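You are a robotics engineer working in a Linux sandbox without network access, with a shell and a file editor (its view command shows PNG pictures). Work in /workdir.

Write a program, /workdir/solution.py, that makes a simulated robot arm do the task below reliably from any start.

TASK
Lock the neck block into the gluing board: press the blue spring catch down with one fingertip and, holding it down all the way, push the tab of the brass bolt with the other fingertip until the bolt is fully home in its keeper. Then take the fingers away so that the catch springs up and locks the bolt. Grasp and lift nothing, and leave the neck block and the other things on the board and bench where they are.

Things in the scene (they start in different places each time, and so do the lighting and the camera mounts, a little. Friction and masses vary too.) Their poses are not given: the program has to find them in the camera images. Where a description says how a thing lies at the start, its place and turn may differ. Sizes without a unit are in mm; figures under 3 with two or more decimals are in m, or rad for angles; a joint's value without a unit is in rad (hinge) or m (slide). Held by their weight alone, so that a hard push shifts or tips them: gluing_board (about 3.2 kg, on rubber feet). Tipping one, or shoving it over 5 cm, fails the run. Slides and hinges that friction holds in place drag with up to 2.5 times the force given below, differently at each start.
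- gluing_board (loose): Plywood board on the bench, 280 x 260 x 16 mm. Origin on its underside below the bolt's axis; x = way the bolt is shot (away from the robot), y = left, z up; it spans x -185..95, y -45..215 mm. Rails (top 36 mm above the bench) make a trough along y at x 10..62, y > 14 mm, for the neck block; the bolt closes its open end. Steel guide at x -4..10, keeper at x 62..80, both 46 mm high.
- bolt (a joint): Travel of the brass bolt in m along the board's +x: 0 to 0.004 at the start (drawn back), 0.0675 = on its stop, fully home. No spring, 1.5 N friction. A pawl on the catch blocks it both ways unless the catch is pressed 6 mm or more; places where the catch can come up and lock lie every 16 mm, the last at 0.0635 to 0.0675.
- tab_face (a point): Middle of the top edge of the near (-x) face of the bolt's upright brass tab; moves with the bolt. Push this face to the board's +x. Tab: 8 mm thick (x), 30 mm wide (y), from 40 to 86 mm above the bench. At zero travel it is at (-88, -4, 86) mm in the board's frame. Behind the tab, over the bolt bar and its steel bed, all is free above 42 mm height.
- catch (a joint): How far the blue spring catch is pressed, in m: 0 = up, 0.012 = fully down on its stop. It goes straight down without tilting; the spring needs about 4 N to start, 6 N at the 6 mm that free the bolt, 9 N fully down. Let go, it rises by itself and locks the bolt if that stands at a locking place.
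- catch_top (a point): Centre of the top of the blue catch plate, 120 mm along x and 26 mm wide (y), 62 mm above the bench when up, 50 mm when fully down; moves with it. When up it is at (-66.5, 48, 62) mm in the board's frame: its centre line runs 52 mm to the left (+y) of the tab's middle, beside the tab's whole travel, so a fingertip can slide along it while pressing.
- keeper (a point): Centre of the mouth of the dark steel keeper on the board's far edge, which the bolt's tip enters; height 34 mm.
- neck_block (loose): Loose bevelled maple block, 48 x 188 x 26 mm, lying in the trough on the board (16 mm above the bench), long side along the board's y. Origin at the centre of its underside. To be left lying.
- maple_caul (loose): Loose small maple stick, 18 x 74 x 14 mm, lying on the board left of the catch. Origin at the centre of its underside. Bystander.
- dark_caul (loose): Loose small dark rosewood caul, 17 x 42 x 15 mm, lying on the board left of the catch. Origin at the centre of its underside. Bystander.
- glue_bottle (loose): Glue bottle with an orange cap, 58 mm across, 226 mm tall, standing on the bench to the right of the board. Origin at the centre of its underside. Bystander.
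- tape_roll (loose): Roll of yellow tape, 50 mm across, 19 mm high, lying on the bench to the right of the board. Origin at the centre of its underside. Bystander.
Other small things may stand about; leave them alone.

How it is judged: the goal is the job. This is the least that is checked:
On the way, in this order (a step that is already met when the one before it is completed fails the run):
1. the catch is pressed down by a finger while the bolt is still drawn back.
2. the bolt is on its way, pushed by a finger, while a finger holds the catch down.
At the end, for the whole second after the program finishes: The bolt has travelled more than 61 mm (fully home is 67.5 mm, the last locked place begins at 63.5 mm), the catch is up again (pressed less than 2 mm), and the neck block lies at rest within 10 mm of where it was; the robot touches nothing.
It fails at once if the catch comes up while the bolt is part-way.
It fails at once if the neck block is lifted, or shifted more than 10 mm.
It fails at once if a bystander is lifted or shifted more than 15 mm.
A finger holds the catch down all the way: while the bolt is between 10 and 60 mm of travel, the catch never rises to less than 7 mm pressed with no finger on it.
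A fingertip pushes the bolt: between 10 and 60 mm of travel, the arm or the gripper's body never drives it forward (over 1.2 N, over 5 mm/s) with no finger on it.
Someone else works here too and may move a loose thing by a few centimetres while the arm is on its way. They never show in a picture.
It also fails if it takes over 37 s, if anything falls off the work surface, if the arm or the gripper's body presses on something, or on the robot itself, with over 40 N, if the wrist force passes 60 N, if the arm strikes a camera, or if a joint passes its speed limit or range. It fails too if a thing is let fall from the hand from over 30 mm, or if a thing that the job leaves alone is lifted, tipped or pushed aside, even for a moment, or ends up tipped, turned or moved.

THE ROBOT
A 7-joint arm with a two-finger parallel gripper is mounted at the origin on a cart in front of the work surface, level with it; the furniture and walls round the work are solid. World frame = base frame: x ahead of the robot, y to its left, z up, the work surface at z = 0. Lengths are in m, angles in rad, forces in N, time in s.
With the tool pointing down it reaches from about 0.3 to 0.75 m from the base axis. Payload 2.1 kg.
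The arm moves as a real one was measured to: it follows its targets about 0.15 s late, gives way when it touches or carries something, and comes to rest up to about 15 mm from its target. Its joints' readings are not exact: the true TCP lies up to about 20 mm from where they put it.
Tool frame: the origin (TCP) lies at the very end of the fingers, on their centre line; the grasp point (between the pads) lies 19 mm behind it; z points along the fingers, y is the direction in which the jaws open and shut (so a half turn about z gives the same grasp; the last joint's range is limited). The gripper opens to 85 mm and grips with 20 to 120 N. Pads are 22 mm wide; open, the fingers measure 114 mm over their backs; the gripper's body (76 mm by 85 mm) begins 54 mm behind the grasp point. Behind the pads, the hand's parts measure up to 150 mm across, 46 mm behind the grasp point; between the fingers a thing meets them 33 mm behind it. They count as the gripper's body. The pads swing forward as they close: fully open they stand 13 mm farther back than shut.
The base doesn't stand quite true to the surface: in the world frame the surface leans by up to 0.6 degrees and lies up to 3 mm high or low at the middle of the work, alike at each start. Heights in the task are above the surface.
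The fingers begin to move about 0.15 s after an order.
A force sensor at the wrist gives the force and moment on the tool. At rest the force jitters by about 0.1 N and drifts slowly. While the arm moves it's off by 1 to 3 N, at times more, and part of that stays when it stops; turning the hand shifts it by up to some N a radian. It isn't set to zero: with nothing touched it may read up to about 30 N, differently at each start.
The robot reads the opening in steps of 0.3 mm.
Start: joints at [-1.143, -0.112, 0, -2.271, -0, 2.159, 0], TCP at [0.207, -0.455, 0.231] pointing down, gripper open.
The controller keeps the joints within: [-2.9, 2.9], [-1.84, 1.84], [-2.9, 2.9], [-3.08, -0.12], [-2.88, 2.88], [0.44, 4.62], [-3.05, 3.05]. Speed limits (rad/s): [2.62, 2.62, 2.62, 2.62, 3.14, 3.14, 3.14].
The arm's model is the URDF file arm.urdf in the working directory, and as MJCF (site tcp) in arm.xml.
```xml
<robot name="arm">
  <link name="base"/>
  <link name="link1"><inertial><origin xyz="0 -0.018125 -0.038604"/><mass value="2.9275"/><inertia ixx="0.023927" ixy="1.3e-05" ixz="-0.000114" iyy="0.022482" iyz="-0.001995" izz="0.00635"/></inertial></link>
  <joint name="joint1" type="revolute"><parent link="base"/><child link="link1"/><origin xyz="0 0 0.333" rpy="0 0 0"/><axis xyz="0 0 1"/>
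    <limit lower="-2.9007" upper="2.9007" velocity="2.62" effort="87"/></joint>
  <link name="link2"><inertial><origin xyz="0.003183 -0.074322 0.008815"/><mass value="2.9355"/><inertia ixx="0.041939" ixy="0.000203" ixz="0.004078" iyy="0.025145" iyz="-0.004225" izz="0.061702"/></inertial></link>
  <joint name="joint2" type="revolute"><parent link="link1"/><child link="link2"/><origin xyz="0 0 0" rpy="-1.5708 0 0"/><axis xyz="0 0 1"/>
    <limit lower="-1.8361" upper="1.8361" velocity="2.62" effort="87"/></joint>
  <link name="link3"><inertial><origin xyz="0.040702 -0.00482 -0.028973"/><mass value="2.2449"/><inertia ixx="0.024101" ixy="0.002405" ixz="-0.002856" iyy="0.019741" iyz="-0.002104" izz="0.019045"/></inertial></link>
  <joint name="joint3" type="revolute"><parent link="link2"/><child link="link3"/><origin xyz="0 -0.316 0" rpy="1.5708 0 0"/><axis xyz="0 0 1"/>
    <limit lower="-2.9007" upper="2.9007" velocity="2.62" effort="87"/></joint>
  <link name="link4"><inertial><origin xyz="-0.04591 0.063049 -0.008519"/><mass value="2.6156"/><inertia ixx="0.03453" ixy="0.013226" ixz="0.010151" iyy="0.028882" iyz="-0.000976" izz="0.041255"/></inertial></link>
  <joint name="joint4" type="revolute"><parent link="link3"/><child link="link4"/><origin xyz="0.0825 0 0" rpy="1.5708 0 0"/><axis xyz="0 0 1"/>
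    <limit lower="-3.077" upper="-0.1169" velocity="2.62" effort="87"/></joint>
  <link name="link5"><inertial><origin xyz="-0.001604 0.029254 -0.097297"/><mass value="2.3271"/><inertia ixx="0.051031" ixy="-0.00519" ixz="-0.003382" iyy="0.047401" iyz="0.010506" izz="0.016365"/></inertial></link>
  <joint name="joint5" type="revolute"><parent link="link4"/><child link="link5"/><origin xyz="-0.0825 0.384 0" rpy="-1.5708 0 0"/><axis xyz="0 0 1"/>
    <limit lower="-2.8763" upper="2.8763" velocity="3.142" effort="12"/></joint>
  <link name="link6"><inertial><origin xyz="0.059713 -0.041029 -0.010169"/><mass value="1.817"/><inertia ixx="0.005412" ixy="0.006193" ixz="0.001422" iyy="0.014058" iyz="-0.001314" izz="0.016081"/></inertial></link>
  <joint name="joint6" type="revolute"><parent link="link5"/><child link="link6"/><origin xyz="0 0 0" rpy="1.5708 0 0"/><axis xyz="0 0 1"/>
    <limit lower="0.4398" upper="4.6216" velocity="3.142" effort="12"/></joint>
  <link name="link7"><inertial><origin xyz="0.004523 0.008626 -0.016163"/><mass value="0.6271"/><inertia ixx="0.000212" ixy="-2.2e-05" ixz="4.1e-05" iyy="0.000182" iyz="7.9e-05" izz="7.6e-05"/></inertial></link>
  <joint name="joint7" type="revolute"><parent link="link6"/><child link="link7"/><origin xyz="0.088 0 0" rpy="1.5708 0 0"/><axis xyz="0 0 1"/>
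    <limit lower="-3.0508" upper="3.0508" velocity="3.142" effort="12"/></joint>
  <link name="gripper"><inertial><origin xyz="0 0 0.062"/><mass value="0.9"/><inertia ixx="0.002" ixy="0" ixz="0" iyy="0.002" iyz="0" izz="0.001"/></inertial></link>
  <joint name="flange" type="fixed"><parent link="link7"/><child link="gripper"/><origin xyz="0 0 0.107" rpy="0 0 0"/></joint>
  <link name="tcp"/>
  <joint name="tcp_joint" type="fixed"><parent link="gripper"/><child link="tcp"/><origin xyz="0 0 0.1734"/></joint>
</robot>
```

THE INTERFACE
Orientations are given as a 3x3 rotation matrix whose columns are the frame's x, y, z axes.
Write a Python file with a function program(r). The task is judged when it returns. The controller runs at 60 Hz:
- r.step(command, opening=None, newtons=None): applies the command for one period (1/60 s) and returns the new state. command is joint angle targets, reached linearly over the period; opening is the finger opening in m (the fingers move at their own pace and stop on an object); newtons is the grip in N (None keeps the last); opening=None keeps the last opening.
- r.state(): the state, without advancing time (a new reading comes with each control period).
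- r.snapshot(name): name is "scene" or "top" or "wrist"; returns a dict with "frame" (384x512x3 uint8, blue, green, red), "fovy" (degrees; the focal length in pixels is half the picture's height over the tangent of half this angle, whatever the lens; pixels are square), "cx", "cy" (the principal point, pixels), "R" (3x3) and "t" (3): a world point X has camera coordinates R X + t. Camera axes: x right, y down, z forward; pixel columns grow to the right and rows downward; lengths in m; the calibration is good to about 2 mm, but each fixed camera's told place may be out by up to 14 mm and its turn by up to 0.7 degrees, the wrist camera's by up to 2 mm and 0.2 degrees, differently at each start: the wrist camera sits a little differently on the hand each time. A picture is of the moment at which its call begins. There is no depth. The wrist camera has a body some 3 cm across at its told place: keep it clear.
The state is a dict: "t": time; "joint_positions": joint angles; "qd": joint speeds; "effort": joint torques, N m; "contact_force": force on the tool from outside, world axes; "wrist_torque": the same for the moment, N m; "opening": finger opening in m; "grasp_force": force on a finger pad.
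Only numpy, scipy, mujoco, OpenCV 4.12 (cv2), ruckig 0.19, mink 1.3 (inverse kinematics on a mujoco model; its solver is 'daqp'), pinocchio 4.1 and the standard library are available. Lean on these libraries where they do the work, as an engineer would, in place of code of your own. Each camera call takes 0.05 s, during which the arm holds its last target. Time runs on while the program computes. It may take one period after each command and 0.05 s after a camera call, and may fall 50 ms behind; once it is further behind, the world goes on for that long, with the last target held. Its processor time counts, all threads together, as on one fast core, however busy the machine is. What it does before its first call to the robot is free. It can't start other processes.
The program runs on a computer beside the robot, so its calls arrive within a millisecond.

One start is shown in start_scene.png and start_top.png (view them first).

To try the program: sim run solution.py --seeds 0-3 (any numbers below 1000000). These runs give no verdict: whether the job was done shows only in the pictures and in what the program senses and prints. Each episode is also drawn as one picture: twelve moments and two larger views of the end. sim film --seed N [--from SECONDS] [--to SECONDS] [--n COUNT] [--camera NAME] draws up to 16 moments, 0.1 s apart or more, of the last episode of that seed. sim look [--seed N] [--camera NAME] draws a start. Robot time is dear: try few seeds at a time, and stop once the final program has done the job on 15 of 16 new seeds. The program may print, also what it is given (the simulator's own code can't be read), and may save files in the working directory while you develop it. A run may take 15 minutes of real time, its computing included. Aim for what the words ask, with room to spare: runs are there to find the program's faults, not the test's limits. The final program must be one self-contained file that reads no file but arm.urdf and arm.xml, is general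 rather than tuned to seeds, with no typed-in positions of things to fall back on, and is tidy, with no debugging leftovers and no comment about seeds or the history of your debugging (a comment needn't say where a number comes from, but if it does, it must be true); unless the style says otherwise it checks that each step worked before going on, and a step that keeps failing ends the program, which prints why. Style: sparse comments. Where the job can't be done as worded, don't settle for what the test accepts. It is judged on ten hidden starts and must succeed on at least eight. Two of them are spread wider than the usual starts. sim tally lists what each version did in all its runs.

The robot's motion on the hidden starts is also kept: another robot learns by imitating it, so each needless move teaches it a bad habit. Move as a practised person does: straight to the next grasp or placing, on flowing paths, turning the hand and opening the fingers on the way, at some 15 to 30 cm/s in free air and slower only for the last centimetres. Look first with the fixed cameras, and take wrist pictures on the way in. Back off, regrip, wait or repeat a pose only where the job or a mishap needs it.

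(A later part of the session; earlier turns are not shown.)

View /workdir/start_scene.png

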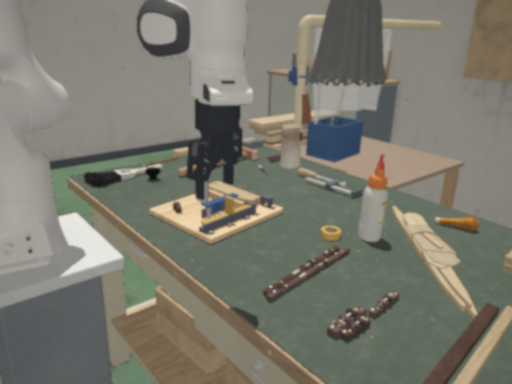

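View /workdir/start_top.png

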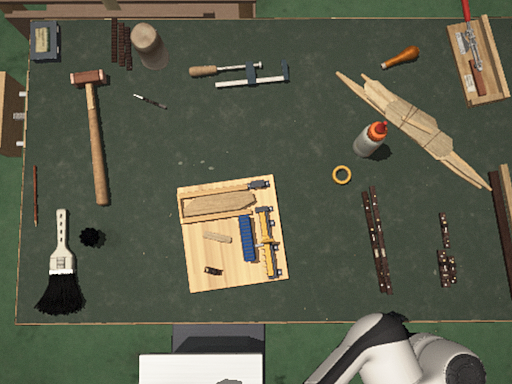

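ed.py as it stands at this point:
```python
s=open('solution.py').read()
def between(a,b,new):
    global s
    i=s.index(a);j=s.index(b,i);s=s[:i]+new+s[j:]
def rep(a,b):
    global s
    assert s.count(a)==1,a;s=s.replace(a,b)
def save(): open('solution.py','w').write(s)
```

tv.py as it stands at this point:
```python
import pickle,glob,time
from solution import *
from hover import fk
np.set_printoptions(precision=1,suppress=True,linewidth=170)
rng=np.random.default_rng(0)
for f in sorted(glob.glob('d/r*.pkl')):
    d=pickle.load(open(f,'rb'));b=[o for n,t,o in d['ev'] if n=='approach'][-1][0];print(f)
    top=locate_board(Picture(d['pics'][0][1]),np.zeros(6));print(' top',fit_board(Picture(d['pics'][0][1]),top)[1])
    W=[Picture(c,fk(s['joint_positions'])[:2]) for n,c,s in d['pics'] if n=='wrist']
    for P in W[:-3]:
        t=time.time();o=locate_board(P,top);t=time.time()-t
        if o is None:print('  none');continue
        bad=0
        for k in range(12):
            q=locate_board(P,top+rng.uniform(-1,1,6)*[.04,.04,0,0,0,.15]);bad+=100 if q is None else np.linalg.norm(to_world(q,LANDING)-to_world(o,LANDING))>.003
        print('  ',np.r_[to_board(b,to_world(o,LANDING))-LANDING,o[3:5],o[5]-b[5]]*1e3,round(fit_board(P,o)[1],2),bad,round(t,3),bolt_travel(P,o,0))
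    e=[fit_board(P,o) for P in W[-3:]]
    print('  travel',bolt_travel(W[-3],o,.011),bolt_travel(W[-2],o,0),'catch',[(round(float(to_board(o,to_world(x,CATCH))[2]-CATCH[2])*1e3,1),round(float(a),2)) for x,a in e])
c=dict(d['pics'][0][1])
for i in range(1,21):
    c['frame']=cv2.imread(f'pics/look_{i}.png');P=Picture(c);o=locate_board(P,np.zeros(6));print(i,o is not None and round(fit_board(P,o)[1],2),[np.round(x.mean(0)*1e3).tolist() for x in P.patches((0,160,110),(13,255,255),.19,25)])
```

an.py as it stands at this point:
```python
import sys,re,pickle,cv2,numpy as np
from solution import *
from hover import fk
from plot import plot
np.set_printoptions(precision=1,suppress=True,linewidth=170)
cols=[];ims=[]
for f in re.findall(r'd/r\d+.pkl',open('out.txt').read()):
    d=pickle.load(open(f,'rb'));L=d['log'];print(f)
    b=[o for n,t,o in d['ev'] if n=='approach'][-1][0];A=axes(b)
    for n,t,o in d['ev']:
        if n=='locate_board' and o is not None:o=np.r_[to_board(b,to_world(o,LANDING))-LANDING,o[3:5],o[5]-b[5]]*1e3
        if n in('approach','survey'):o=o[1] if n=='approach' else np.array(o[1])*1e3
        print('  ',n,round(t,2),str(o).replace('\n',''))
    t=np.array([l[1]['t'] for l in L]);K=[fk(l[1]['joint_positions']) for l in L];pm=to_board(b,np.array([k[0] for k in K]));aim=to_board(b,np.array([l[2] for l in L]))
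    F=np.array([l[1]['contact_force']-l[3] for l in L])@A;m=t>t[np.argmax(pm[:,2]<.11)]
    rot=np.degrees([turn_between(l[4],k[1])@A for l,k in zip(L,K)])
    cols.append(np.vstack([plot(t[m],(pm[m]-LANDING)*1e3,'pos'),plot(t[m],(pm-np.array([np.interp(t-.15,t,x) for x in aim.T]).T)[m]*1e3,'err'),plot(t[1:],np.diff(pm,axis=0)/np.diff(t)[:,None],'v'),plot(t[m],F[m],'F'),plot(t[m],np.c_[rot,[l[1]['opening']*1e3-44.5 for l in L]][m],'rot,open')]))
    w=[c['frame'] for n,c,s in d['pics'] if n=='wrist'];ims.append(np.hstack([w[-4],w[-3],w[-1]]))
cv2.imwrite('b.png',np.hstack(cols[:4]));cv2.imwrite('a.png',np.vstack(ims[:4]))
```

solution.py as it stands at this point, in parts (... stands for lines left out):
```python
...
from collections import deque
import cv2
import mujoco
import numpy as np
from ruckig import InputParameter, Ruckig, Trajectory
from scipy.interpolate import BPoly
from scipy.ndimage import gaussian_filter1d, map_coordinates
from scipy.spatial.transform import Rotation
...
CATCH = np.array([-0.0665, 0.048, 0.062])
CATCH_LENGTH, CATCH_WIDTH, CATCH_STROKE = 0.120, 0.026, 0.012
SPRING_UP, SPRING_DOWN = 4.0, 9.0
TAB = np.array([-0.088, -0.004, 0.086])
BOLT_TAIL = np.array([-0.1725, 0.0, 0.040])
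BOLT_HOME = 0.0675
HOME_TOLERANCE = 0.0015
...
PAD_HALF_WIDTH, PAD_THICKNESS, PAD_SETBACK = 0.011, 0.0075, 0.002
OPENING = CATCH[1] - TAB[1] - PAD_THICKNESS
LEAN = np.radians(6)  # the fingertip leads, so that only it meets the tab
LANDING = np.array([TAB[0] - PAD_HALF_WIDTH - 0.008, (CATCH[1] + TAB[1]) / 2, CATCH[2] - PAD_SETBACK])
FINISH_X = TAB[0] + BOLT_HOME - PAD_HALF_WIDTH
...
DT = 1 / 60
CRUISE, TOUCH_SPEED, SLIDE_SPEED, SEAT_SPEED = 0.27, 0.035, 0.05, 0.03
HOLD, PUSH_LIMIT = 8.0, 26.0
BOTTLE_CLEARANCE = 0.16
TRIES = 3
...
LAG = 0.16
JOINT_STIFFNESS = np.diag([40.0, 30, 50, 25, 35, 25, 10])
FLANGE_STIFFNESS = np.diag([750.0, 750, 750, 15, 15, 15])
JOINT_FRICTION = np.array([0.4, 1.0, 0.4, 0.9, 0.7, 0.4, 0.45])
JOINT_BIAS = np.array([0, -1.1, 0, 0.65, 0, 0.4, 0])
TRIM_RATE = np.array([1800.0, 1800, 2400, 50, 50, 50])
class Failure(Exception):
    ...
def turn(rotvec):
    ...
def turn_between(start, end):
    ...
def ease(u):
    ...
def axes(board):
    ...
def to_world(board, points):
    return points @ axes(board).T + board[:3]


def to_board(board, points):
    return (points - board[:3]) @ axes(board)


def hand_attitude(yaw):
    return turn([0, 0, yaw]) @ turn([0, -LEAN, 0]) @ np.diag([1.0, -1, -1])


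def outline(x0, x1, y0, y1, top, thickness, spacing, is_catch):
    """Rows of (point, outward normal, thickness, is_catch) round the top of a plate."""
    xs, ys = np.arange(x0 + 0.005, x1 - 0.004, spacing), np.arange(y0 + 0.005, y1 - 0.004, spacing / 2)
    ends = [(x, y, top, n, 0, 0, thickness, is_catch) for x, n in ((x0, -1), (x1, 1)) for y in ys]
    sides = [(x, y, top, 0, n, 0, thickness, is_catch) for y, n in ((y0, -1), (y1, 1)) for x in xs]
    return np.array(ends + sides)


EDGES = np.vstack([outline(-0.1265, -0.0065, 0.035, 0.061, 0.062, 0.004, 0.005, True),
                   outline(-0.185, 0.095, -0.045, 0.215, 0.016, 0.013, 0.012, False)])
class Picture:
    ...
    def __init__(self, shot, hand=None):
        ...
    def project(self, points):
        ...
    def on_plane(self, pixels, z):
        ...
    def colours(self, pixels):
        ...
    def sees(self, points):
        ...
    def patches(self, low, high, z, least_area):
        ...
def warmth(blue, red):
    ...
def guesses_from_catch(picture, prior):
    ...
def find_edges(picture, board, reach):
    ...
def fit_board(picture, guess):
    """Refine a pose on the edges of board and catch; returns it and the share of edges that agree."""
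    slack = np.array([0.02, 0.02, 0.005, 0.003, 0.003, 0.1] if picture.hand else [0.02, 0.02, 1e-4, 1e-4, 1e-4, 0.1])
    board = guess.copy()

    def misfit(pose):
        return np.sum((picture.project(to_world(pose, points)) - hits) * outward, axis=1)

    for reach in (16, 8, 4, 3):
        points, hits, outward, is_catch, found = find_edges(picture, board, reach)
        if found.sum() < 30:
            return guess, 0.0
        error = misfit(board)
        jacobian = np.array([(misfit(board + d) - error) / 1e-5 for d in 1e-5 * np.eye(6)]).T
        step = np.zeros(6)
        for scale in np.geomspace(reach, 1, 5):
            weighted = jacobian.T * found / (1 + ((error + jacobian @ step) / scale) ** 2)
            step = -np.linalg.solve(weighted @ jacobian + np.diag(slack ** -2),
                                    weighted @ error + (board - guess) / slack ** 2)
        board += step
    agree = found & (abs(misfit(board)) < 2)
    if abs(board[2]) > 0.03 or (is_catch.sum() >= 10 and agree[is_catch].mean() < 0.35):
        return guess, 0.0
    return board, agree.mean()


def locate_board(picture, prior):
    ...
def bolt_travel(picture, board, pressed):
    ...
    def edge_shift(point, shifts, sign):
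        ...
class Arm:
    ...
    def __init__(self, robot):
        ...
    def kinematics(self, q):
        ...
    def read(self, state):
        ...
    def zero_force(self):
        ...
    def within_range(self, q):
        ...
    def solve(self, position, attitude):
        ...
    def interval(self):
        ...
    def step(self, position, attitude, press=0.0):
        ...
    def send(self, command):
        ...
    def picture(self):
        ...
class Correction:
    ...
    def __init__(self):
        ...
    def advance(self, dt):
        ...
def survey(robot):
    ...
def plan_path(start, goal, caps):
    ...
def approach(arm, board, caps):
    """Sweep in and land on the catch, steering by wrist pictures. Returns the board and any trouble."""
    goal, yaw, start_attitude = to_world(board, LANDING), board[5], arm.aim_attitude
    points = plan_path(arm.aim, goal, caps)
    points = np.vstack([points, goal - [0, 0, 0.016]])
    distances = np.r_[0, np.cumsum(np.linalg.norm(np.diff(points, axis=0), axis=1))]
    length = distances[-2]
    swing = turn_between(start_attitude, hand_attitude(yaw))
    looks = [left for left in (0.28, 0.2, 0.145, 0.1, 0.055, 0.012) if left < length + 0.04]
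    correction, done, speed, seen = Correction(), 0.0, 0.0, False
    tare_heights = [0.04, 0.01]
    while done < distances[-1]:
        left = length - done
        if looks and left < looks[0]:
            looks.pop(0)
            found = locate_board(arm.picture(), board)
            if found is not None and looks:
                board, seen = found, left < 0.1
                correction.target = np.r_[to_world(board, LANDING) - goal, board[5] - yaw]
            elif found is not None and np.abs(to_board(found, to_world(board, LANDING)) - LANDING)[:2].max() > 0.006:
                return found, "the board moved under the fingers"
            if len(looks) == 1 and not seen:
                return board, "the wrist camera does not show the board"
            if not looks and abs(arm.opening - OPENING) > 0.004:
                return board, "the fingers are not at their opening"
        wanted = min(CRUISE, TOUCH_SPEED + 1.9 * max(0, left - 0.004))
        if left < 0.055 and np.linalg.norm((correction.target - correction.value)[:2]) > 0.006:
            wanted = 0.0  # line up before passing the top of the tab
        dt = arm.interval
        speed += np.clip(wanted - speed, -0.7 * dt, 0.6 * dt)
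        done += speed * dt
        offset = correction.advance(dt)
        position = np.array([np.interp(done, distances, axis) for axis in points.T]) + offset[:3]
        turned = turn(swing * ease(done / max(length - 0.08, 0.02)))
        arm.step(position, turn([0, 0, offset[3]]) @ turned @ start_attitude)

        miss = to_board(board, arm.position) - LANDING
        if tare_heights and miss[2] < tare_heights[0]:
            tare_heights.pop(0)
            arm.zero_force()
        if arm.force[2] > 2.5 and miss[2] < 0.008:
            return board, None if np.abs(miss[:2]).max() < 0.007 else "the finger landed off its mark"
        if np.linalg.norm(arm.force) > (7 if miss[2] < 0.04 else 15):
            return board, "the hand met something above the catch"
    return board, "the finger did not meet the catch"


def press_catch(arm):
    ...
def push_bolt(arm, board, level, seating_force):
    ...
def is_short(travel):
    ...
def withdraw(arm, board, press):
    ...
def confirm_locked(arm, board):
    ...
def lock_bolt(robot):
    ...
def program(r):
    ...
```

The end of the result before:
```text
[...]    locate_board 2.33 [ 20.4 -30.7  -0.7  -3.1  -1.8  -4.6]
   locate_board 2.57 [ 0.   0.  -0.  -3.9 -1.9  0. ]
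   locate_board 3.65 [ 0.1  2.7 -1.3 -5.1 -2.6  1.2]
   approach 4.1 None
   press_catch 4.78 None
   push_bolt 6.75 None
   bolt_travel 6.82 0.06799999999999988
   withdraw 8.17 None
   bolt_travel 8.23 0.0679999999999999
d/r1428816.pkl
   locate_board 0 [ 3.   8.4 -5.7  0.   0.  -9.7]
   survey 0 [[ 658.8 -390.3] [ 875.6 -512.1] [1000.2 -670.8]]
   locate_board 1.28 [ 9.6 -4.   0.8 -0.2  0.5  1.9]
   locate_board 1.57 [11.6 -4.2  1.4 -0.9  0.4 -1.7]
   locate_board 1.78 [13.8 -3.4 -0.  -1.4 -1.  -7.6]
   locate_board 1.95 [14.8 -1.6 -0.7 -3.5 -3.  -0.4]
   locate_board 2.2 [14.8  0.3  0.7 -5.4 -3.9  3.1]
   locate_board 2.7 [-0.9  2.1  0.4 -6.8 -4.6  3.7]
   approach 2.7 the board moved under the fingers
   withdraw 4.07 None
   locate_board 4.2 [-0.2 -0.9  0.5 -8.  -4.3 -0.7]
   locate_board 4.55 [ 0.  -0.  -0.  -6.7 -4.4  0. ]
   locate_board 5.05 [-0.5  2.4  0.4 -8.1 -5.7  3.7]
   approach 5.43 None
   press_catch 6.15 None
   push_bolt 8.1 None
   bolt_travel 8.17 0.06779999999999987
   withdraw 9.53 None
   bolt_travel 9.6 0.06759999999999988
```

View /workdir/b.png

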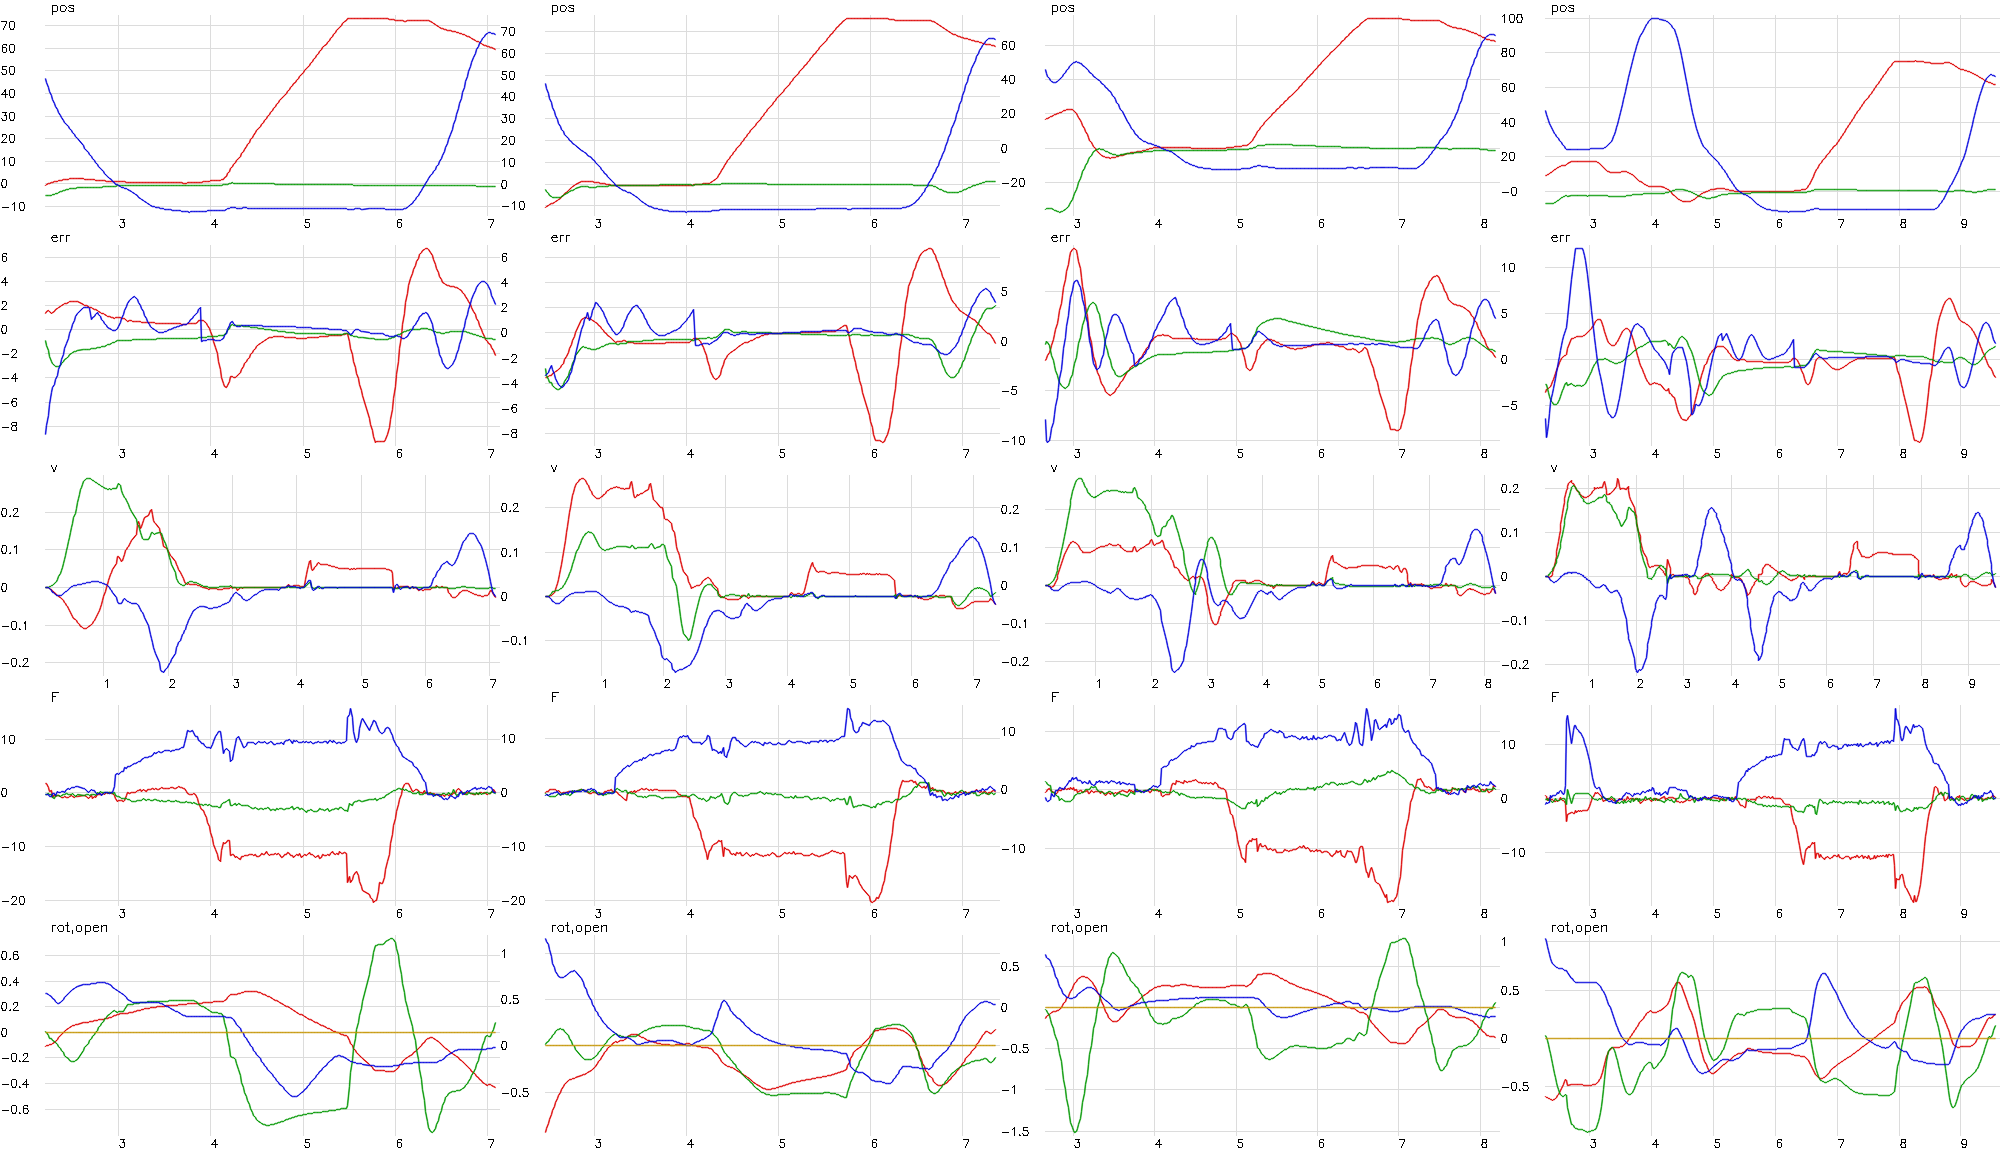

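```bash
cd /workdir; python - <<'E'
from ed import *
between("            if found is not None and looks:","            if len(looks) == 1",'''            if found is not None:
                moved = np.linalg.norm((to_world(found, LANDING) - to_world(board, LANDING))[:2])
                if not looks and moved > 0.007:
                    return found, "the board moved under the fingers"
                board, seen = found, left < 0.1
                correction.target = np.r_[to_world(board, LANDING) - goal, board[5] - yaw]
''')
rep("(16, 8, 4, 3)","(32, 12, 4, 3)")
save()
E
python tv.py | grep -v '^[0-9]* [01]\.' ; python - <<'E'
from solution import *
class R:
    def state(s):return dict(t=0,joint_positions=np.array([-1.143,-.112,0,-2.271,0,2.159,0]),opening=.085,contact_force=np.zeros(3),qd=np.zeros(7))
for g in([.29,-.05],[.29,-.2],[.32,.1],[.66,.1],[.66,-.25]):
  for yaw in(-.95,0,.95):
    a=Arm(R());P=plan_path(a.aim,np.r_[g,.048],[]);sw=turn_between(a.attitude,hand_attitude(yaw))
    for i,p in enumerate(P):a.q_aim=a.solve(p,turn(sw*i/299)@a.attitude)
    print(g,yaw,a.q_aim.round(2),round(np.linalg.norm(a.kinematics(a.q_aim)[0]-p)*1e3,2))
E
sim tally; sed -n '/^def survey/,$p' solution.py
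```

```text
d/r1144149.pkl
 top 1.0
   [-9.4 -3.1  0.  -0.1  0.5 -2.2] 0.96 400 0.006 None
   [-5.  -4.3 -1.  -0.3  0.  -0.9] 1.0 0 0.009 None
   [-2.1 -2.7 -2.1 -2.8 -0.4  2.4] 0.94 0 0.01 -0.0011999999999999945
   [-0.3 -1.8 -1.4 -3.  -1.5  3.7] 0.96 0 0.011 -0.0007999999999999952
   [ 0.1 -0.1 -0.4 -4.5 -2.7  1.4] 0.92 0 0.01 3.469446951953614e-18
   [-0.7  1.4  0.7 -0.9 -2.2  1.1] 0.92 0 0.008 0.0012000000000000014
  travel 0.06719999999999988 0.06699999999999988 catch [(-8.0, 0.8), (-0.5, 0.98), (-0.3, 0.99)]
d/r1381444.pkl
 top 0.968421052631579
   [-2.7 -7.5  1.6 -0.4 -0.1 -0.4] 0.96 0 0.008 -0.0005999999999999955
   [ 1.  -4.  -1.6  0.3  0.3 -4.2] 1.0 0 0.009 -0.0007999999999999952
   [-0.1 -3.1  2.2  0.3 -1.2 -5.7] 0.95 0 0.01 0.0006000000000000024
   [ 0.9 -1.5  0.7 -0.2 -2.4  0.8] 0.88 0 0.011 0.0012000000000000014
   [ 0.2  0.1 -0.2  0.1 -3.6  0.1] 0.94 0 0.01 0.0021999999999999997
   [-1.1  1.5 -2.1 -2.2 -0.3  3.5] 0.91 0 0.009 0.0021999999999999997
  travel 0.06779999999999989 0.06759999999999988 catch [(-7.5, 0.8), (1.8, 0.95), (1.8, 0.95)]
d/r1428816.pkl
 top 1.0
   [-5.4 -4.   0.9 -0.2  0.4  1.2] 0.93 0 0.009 -0.0017999999999999934
   [-3.3 -4.2  1.  -0.8  0.4 -1.3] 0.89 0 0.009 -0.0001999999999999962
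   [-1.2 -3.3 -0.3  0.  -1.  -7.6] 0.73 0 0.01 0.001400000000000001
   [-0.  -1.5 -1.  -2.1 -2.   0.3] 0.98 0 0.011 0.0018000000000000004
   [-0.1  0.1  0.6 -3.1 -2.   3.1] 0.95 0 0.011 0.0023999999999999994
   [-0.8  1.9  0.2 -2.5 -1.6  4. ] 0.95 0 0.01 0.003799999999999997
   [ 0.1 -1.   0.1 -4.7 -0.7  0.4] 0.98 0 0.012 0.0045999999999999965
   [ 0.3  0.1 -0.8 -2.7 -1.1  1.6] 0.96 0 0.012 0.004199999999999997
   [-0.3  2.  -0.1 -1.9 -1.5  3.3] 0.93 0 0.01 0.004799999999999995
  travel 0.06759999999999988 0.06759999999999988 catch [(-7.6, 0.75), (0.6, 0.95), (0.2, 0.95)]
d/r1512254.pkl
 top 0.9631578947368421
   [-0.5 -7.4  7.8 -0.   0.1  4. ] 0.66 0 0.006 None
   [ 2.5  0.8 -3.9 -0.6 -0.7 -5. ] 0.8 0 0.01 0.005999999999999993
   [ 1.5 -0.9 -1.4 -1.2 -0.4 -4.1] 0.95 0 0.01 0.0016000000000000007
   [ 0.8 -0.7 -0.8 -1.2  0.3 -3.8] 0.97 0 0.01 0.0021999999999999997
   [ 0.1  0.1 -0.5 -1.4 -0.6  0.2] 0.94 0 0.01 0.0057999999999999935
   [ 0.3  2.7 -1.6 -1.9 -0.8  1.7] 0.93 0 0.009 0.0029999999999999983
  travel 0.06819999999999987 0.06819999999999989 catch [(-7.3, 0.8), (2.2, 0.91), (2.4, 0.9)]
d/r1582179.pkl
 top 1.0
   [-2.5 -8.  -0.6 -2.4 -1.4 -1. ] 0.95 0 0.011 0.007199999999999991
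   [-0.5 -6.2 -0.1 -2.7 -0.8 -4.6] 0.96 0 0.011 0.0035999999999999973
   [ 1.1 -2.5 -2.1 -1.6 -1.6 -0.6] 0.96 0 0.011 0.003199999999999998
   [ 1.1  0.3 -2.7 -3.  -1.6  1.3] 0.94 0 0.01 0.003199999999999998
  travel 0.06759999999999988 0.06779999999999987 catch [(-7.9, 0.76), (0.8, 0.96), (0.9, 0.96)]
[0.29, -0.05] -0.95 [-0.18 -0.3   0.   -3.05 -0.28  2.88  1.04] 42.73
[0.29, -0.05] 0 [-0.16 -0.31  0.   -3.05  0.08  2.94 -0.24] 64.29
[0.29, -0.05] 0.95 [-0.17 -0.28  0.   -3.05  0.31  2.83 -1.42] 24.37
[0.29, -0.2] -0.95 [-0.61 -0.14  0.   -2.96 -0.16  2.92  0.49] 0.0
[0.29, -0.2] 0 [-0.59 -0.13  0.   -2.94  0.24  2.89 -0.82] 0.0
[0.29, -0.2] 0.95 [-0.62 -0.1   0.   -2.87  0.28  2.75 -1.83] 0.0
[0.32, 0.1] -0.95 [ 0.31 -0.16  0.   -2.95 -0.31  2.8   1.55] 0.0
[0.32, 0.1] 0 [ 0.29 -0.18  0.   -3.01 -0.14  2.93  0.43] 0.0
[0.32, 0.1] 0.95 [ 0.32 -0.18  0.   -2.99  0.26  2.89 -0.88] 0.0
[0.66, 0.1] -0.95 [ 0.18  0.59  0.   -1.8  -0.15  2.43  1.23] 0.0
[0.66, 0.1] 0 [ 0.15  0.56  0.   -1.87 -0.03  2.54  0.18] 0.0
[0.66, 0.1] 0.95 [ 0.13  0.58  0.   -1.83  0.12  2.48 -0.91] 0.0
[0.66, -0.25] -0.95 [-0.35  0.67  0.   -1.67 -0.09  2.43  0.67] 0.0
[0.66, -0.25] 0 [-0.37  0.67  0.   -1.69  0.06  2.45 -0.42] 0.0
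[0.66, -0.25] 0.95 [-0.39  0.71  0.   -1.58  0.14  2.31 -1.43] 0.0
version 1, grab.py: 4 runs, on seeds 0-3; peak wrist force 0 N, highest fall 0 mm, largest shift of a thing to be left alone 1 mm
version 2, hover.py: 3 runs, on seeds 20-22; peak wrist force 2 N, highest fall 0 mm, largest shift of a thing to be left alone 1 mm
version 3, dev.py: 2 runs, on seeds 20-21; peak wrist force 31 N, highest fall 0 mm, largest shift of a thing to be left alone 2 mm
version 4, dev.py: 3 runs, on seeds 20-22; peak wrist force 25 N, highest fall 0 mm, largest shift of a thing to be left alone 1 mm
version 5, dev.py: 4 runs, on seeds 10,14,20-21; peak wrist force 23 N, highest fall 0 mm, largest shift of a thing to be left alone 1 mm
version 6, dev.py: 2 runs, on seeds 10,14; peak wrist force 24 N, highest fall 0 mm, largest shift of a thing to be left alone 1 mm
version 7, devf.py: 1 runs, on seeds 21; peak wrist force 22 N, highest fall 0 mm, largest shift of a thing to be left alone 1 mm
version 8, devf.py: 1 runs, on seeds 22; peak wrist force 23 N, highest fall 0 mm, largest shift of a thing to be left alone 1 mm
The program as it stands hasn't run.
def survey(robot):
    """The board's pose and the places of orange things that may be the bottle's cap."""
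    for _ in range(TRIES):
        picture = Picture(robot.snapshot("top"))
        board = locate_board(picture, np.zeros(6))
        if board is not None:
            caps = picture.patches((0, 160, 110), (13, 255, 255), 0.19, 25)
            return board, [cap.mean(axis=0) for cap in caps]
    raise Failure("the top camera does not show the board and its catch")


def plan_path(start, goal, caps):
    """Points of a curve that ends straight down on the goal, bowed only if the bottle is in the way."""
    above = goal + [0, 0, min(0.17, start[2] - goal[2])]
    sideways = np.cross([0, 0, 1], goal - start)
    options = []
    for bow in np.linspace(-0.6, 0.6, 25):
        knots = np.array([start, (start + above) / 2 + bow * sideways, above, (above + goal) / 2, goal])
        points = BPoly(knots[:, None], [0, 1])(np.linspace(0, 1, 300))
        room = min([BOTTLE_CLEARANCE] + [np.linalg.norm(points[:, :2] - cap, axis=1).min() for cap in caps])
        options.append((room - 0.05 * abs(bow), points))
    return max(options, key=lambda option: option[0])[1]


def approach(arm, board, caps):
    """Sweep in and land on the catch, steering by wrist pictures. Returns the board and any trouble."""
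    goal, yaw, start_attitude = to_world(board, LANDING), board[5], arm.aim_attitude
    points = plan_path(arm.aim, goal, caps)
    points = np.vstack([points, goal - [0, 0, 0.016]])
    distances = np.r_[0, np.cumsum(np.linalg.norm(np.diff(points, axis=0), axis=1))]
    length = distances[-2]
    swing = turn_between(start_attitude, hand_attitude(yaw))
    looks = [left for left in (0.28, 0.2, 0.145, 0.1, 0.055, 0.012) if left < length + 0.04]
    correction, done, speed, seen = Correction(), 0.0, 0.0, False
    tare_heights = [0.04, 0.01]
    while done < distances[-1]:
        left = length - done
        if looks and left < looks[0]:
            looks.pop(0)
            found = locate_board(arm.picture(), board)
            if found is not None:
                moved = np.linalg.norm((to_world(found, LANDING) - to_world(board, LANDING))[:2])
                if not looks and moved > 0.007:
                    return found, "the board moved under the fingers"
                board, seen = found, left < 0.1
                correction.target = np.r_[to_world(board, LANDING) - goal, board[5] - yaw]
            if len(looks) == 1 and not seen:
                return board, "the wrist camera does not show the board"
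            if not looks and abs(arm.opening - OPENING) > 0.004:
                return board, "the fingers are not at their opening"
        wanted = min(CRUISE, TOUCH_SPEED + 1.9 * max(0, left - 0.004))
        if left < 0.055 and np.linalg.norm((correction.target - correction.value)[:2]) > 0.006:
            wanted = 0.0  # line up before passing the top of the tab
        dt = arm.interval
        speed += np.clip(wanted - speed, -0.7 * dt, 0.6 * dt)
        done += speed * dt
        offset = correction.advance(dt)
        position = np.array([np.interp(done, distances, axis) for axis in points.T]) + offset[:3]
        turned = turn(swing * ease(done / max(length - 0.08, 0.02)))
        arm.step(position, turn([0, 0, offset[3]]) @ turned @ start_attitude)

        miss = to_board(board, arm.position) - LANDING
        if tare_heights and miss[2] < tare_heights[0]:
            tare_heights.pop(0)
            arm.zero_force()
        if arm.force[2] > 2.5 and miss[2] < 0.008:
            return board, None if np.abs(miss[:2]).max() < 0.007 else "the finger landed off its mark"
        if np.linalg.norm(arm.force) > (7 if miss[2] < 0.04 else 15):
            return board, "the hand met something above the catch"
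    return board, "the finger did not meet the catch"


def press_catch(arm):
    """Press the catch on to its stop. Returns any trouble."""
    top, began = arm.position[2], arm.time
    while arm.time - began < 2.0 and arm.force[2] < 25:
        depth, aimed = top - arm.position[2], top - arm.aim[2]
        speed = np.clip(8 * (CATCH_STROKE - 0.002 - aimed), 0.008, TOUCH_SPEED)
        spring = np.interp(depth, [0, CATCH_STROKE], [SPRING_UP, SPRING_DOWN])
        arm.step(arm.aim - [0, 0, speed * DT], arm.aim_attitude, spring * HOLD / SPRING_DOWN)
        if depth > 0.008 and arm.force[2] > SPRING_DOWN + 0.5 and arm.velocity[2] > -0.008:
            return None
    return "the catch does not go down to its stop"


def push_bolt(arm, board, level, seating_force):
    """Slide along the pressed catch at the height level until the bolt will go no farther."""
    forward, began, speed, drag = axes(board)[:, 0], arm.time, 0.0, HOLD
    aim = to_board(board, arm.aim)
    aim[2] = level
    friction = 0.75 * HOLD + arm.force @ forward
    while aim[0] < FINISH_X + 0.03:
        wanted = np.clip(SEAT_SPEED + 3 * (FINISH_X - aim[0]), SEAT_SPEED, SLIDE_SPEED)
        speed = min(wanted, speed + 0.2 * DT)
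        relief = 0.001 * (arm.force[2] - np.clip(arm.force[2], HOLD - 1, HOLD + 2))
        aim += np.array([speed, 3 * (LANDING[1] - aim[1]), relief]) * DT
        aim[2] = np.clip(aim[2], level - 0.002, level + 0.001)
        if arm.time - began < 0.2:
            arm.trim[:3] += forward * friction * DT / 0.2
        arm.step(to_world(board, aim), arm.aim_attitude, HOLD)
        resistance, pace = -arm.force @ forward, arm.velocity @ forward
        near_home = to_board(board, arm.position)[0] > FINISH_X - 0.006
        if not near_home and pace > 0.01:
            drag += 0.1 * (resistance - drag)
        seated = near_home and pace < 0.005 and resistance > drag + seating_force
        if arm.time - began > 0.4 and (seated or resistance > PUSH_LIMIT):
            return


def is_short(travel):
    return travel is not None and travel < BOLT_HOME - HOME_TOLERANCE


def withdraw(arm, board, press):
    """Ease off and rise clear of the tab."""
    forward, start, aim, trim, began = axes(board)[:, 0], arm.position, arm.aim, arm.trim.copy(), arm.time
    while arm.time - began < 1.35:
        elapsed = arm.time - began
        loaded, rise = 1 - ease(elapsed / 0.3), ease((elapsed - 0.1) / 1.1) ** 1.5
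        if loaded > 0:
            arm.trim = trim * loaded
        back = 0.007 * ease(elapsed / 0.45) + 0.005 * rise
        position = start + (aim - start) * loaded - forward * back + [0, 0, 0.075 * rise]
        arm.step(position, arm.aim_attitude, press * (1 - ease((elapsed - 0.15) / 0.45)))


def confirm_locked(arm, board):
    """Returns the bolt's travel once a picture shows it home and the catch up."""
    for _ in range(TRIES):
        picture = arm.picture()
        travel = bolt_travel(picture, board, 0.0)
        fitted, agreement = fit_board(picture, board)
        if travel is None or agreement < 0.5:
            trouble = "the bolt and catch cannot be seen well enough to check them"
        elif is_short(travel):
            trouble = f"the bolt sticks at {travel * 1000:.1f} mm"
        elif to_world(board, CATCH)[2] - to_world(fitted, CATCH)[2] > 0.003:
            trouble = "the catch did not spring up"
        else:
            return travel
    raise Failure(trouble)


def lock_bolt(robot):
    board, caps = survey(robot)
    arm = Arm(robot)
    for _ in range(TRIES):
        board, trouble = approach(arm, board, caps)
        press = 0.0 if trouble else HOLD
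        trouble = trouble or press_catch(arm)
        if not trouble:
            break
        withdraw(arm, board, press)
    else:
        raise Failure(trouble)

    stop = to_board(board, arm.position)[2]
    for attempt in range(TRIES):
        # Just off the catch's stop the fingertip slides smoothly; hard on it, it chatters.
        push_bolt(arm, board, level=stop + 0.0012 - 0.0006 * attempt, seating_force=5 + 5 * attempt)
        if not is_short(bolt_travel(arm.picture(), board, CATCH_STROKE)):
            break
    withdraw(arm, board, HOLD)
    return confirm_locked(arm, board)


def program(r):
    try:
        print(f"Locked: the bolt stands at {lock_bolt(r) * 1000:.1f} mm and the catch is up.")
    except Failure as failure:
        print(f"Stopped: {failure}.")
```

```bash
cd /workdir; python - <<'E'
from ed import *
between("def hand_attitude","def outline",'''def hand_attitude(position, yaw):
    """Close to the base the lean gives way to the elbow's range."""
    lean = np.interp(np.linalg.norm(position[:2]), [0.285, 0.36], [-LEAN / 2, LEAN])
    return turn([0, 0, yaw]) @ turn([0, -lean, 0]) @ np.diag([1.0, -1, -1])


''')
rep("hand_attitude(yaw))","hand_attitude(goal, yaw))")
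save()
E
(sed 's/\[0.285, 0.36\]/[0.39, 0.5]/' solution.py; cat tail.py) > devf.py; sim run devf.py --seeds 20 | tee out.txt; python an.py | tail -8
sim run solution.py --seeds 100-103
```

```text
seed 20: ran (8.2 s)
  peaks (forces smoothed over 0.04 s; joint_speed as a share of its limit): {'wrist_N': 21.45, 'joint_speed': 0.25}
  printed:
    Locked: the bolt stands at 67.8 mm and the catch is up.
    d/r1582179.pkl
seed 20 drawn, picture: /workdir/pics/film_21_20.png
1 run
   locate_board 1.8 [ 0.7 -2.1  1.2 -8.3 -5.1 -2.3]
   locate_board 2.28 [  0.    0.   -0.  -10.6  -6.1   0. ]
   approach 2.73 None
   press_catch 3.33 None
   push_bolt 5.25 None
   bolt_travel 5.32 0.06779999999999989
   withdraw 6.68 None
   bolt_travel 6.75 0.06779999999999989
seed 100: ran (8.68 s)
  peaks (forces smoothed over 0.04 s; joint_speed as a share of its limit): {'wrist_N': 23.16, 'joint_speed': 0.3}
  printed:
    Locked: the bolt stands at 68.4 mm and the catch is up.
seed 101: ran (8.42 s)
  peaks (forces smoothed over 0.04 s; joint_speed as a share of its limit): {'wrist_N': 23.08, 'joint_speed': 0.25}
  printed:
    Locked: the bolt stands at 67.8 mm and the catch is up.
seed 102: ran (8.82 s)
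  peaks (forces smoothed over 0.04 s; joint_speed as a share of its limit): {'wrist_N': 20.93, 'joint_speed': 0.23}
  printed:
    Locked: the bolt stands at 67.0 mm and the catch is up.
seed 103: ran (8.02 s)
  peaks (forces smoothed over 0.04 s; joint_speed as a share of its limit): {'wrist_N': 20.25, 'joint_speed': 0.5}
  printed:
    Locked: the bolt stands at 67.4 mm and the catch is up.
seed 100 drawn, picture: /workdir/pics/film_25_100.png
seed 101 drawn, picture: /workdir/pics/film_25_101.png
seed 102 drawn, picture: /workdir/pics/film_25_102.png
seed 103 drawn, picture: /workdir/pics/film_25_103.png
4 run
```

View /workdir/pics/film_25_103.png

```bash
cd /workdir; sim run solution.py --seeds 104-109
```

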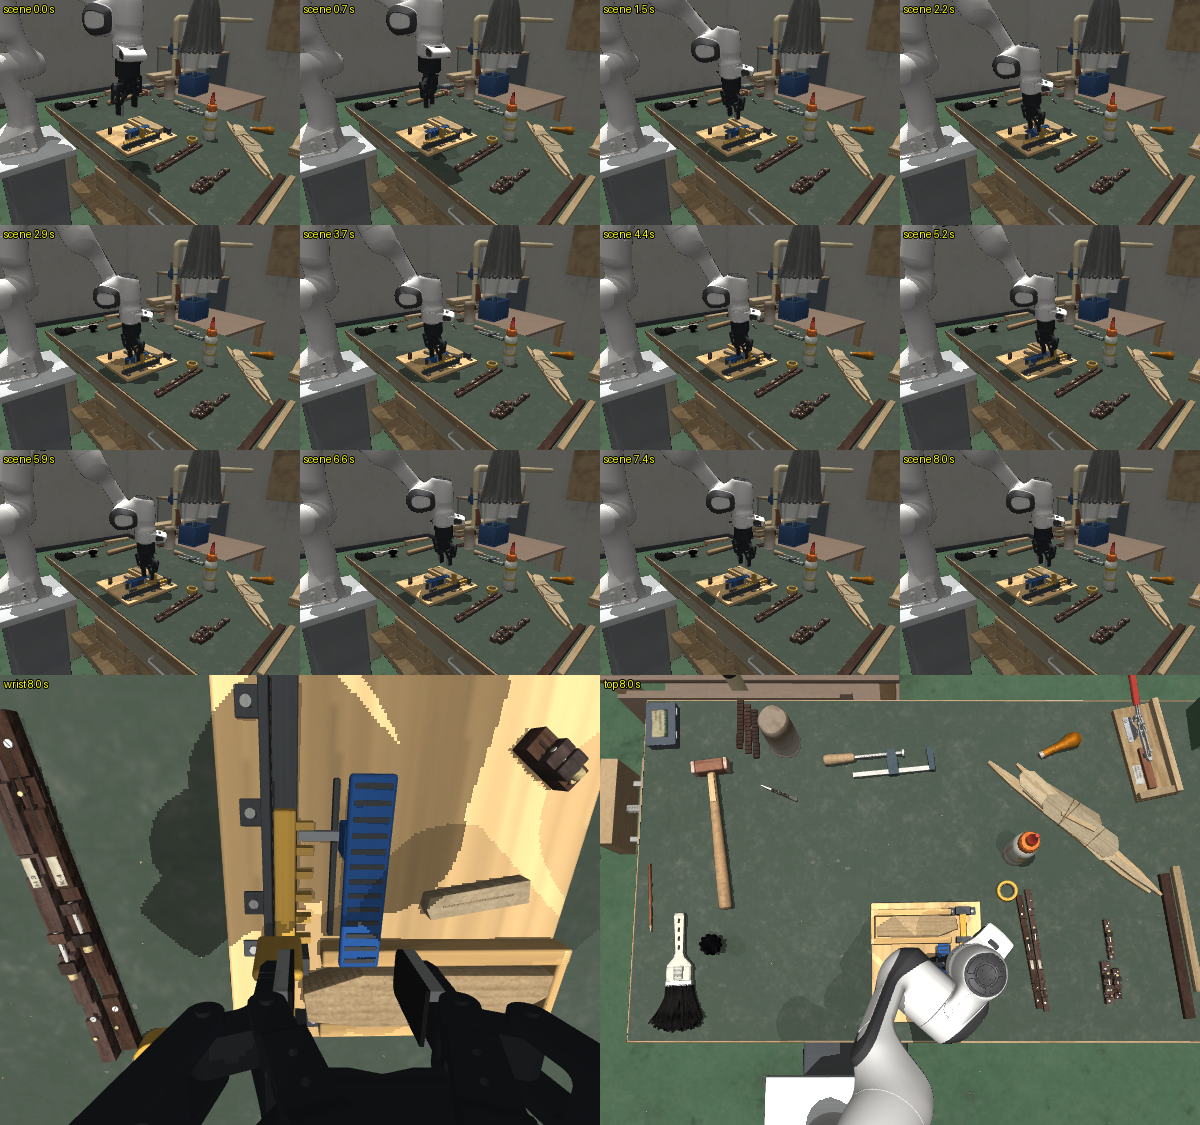

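```text
seed 104: ran (8.77 s)
  peaks (forces smoothed over 0.04 s; joint_speed as a share of its limit): {'wrist_N': 22.2, 'joint_speed': 0.25}
  printed:
    Locked: the bolt stands at 67.8 mm and the catch is up.
seed 105: ran (8.87 s)
  peaks (forces smoothed over 0.04 s; joint_speed as a share of its limit): {'wrist_N': 21.72, 'joint_speed': 0.26}
  printed:
    Locked: the bolt stands at 67.4 mm and the catch is up.
seed 106: ran (8.45 s)
  peaks (forces smoothed over 0.04 s; joint_speed as a share of its limit): {'wrist_N': 22.52, 'joint_speed': 0.4}
  printed:
    Locked: the bolt stands at 67.2 mm and the catch is up.
seed 107: ran (8.18 s)
  peaks (forces smoothed over 0.04 s; joint_speed as a share of its limit): {'wrist_N': 19.47, 'joint_speed': 0.26}
  printed:
    Locked: the bolt stands at 67.4 mm and the catch is up.
seed 108: ran (9.02 s)
  peaks (forces smoothed over 0.04 s; joint_speed as a share of its limit): {'wrist_N': 23.25, 'joint_speed': 0.26}
  printed:
    Locked: the bolt stands at 67.6 mm and the catch is up.
seed 109: ran (9.02 s)
  peaks (forces smoothed over 0.04 s; joint_speed as a share of its limit): {'wrist_N': 22.37, 'joint_speed': 0.26}
  printed:
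    Locked: the bolt stands at 67.6 mm and the catch is up.
seed 104 drawn, picture: /workdir/pics/film_31_104.png
seed 105 drawn, picture: /workdir/pics/film_31_105.png
seed 106 drawn, picture: /workdir/pics/film_31_106.png
seed 107 drawn, picture: /workdir/pics/film_31_107.png
seed 108 drawn, picture: /workdir/pics/film_31_108.png
seed 109 drawn, picture: /workdir/pics/film_31_109.png
6 run
```

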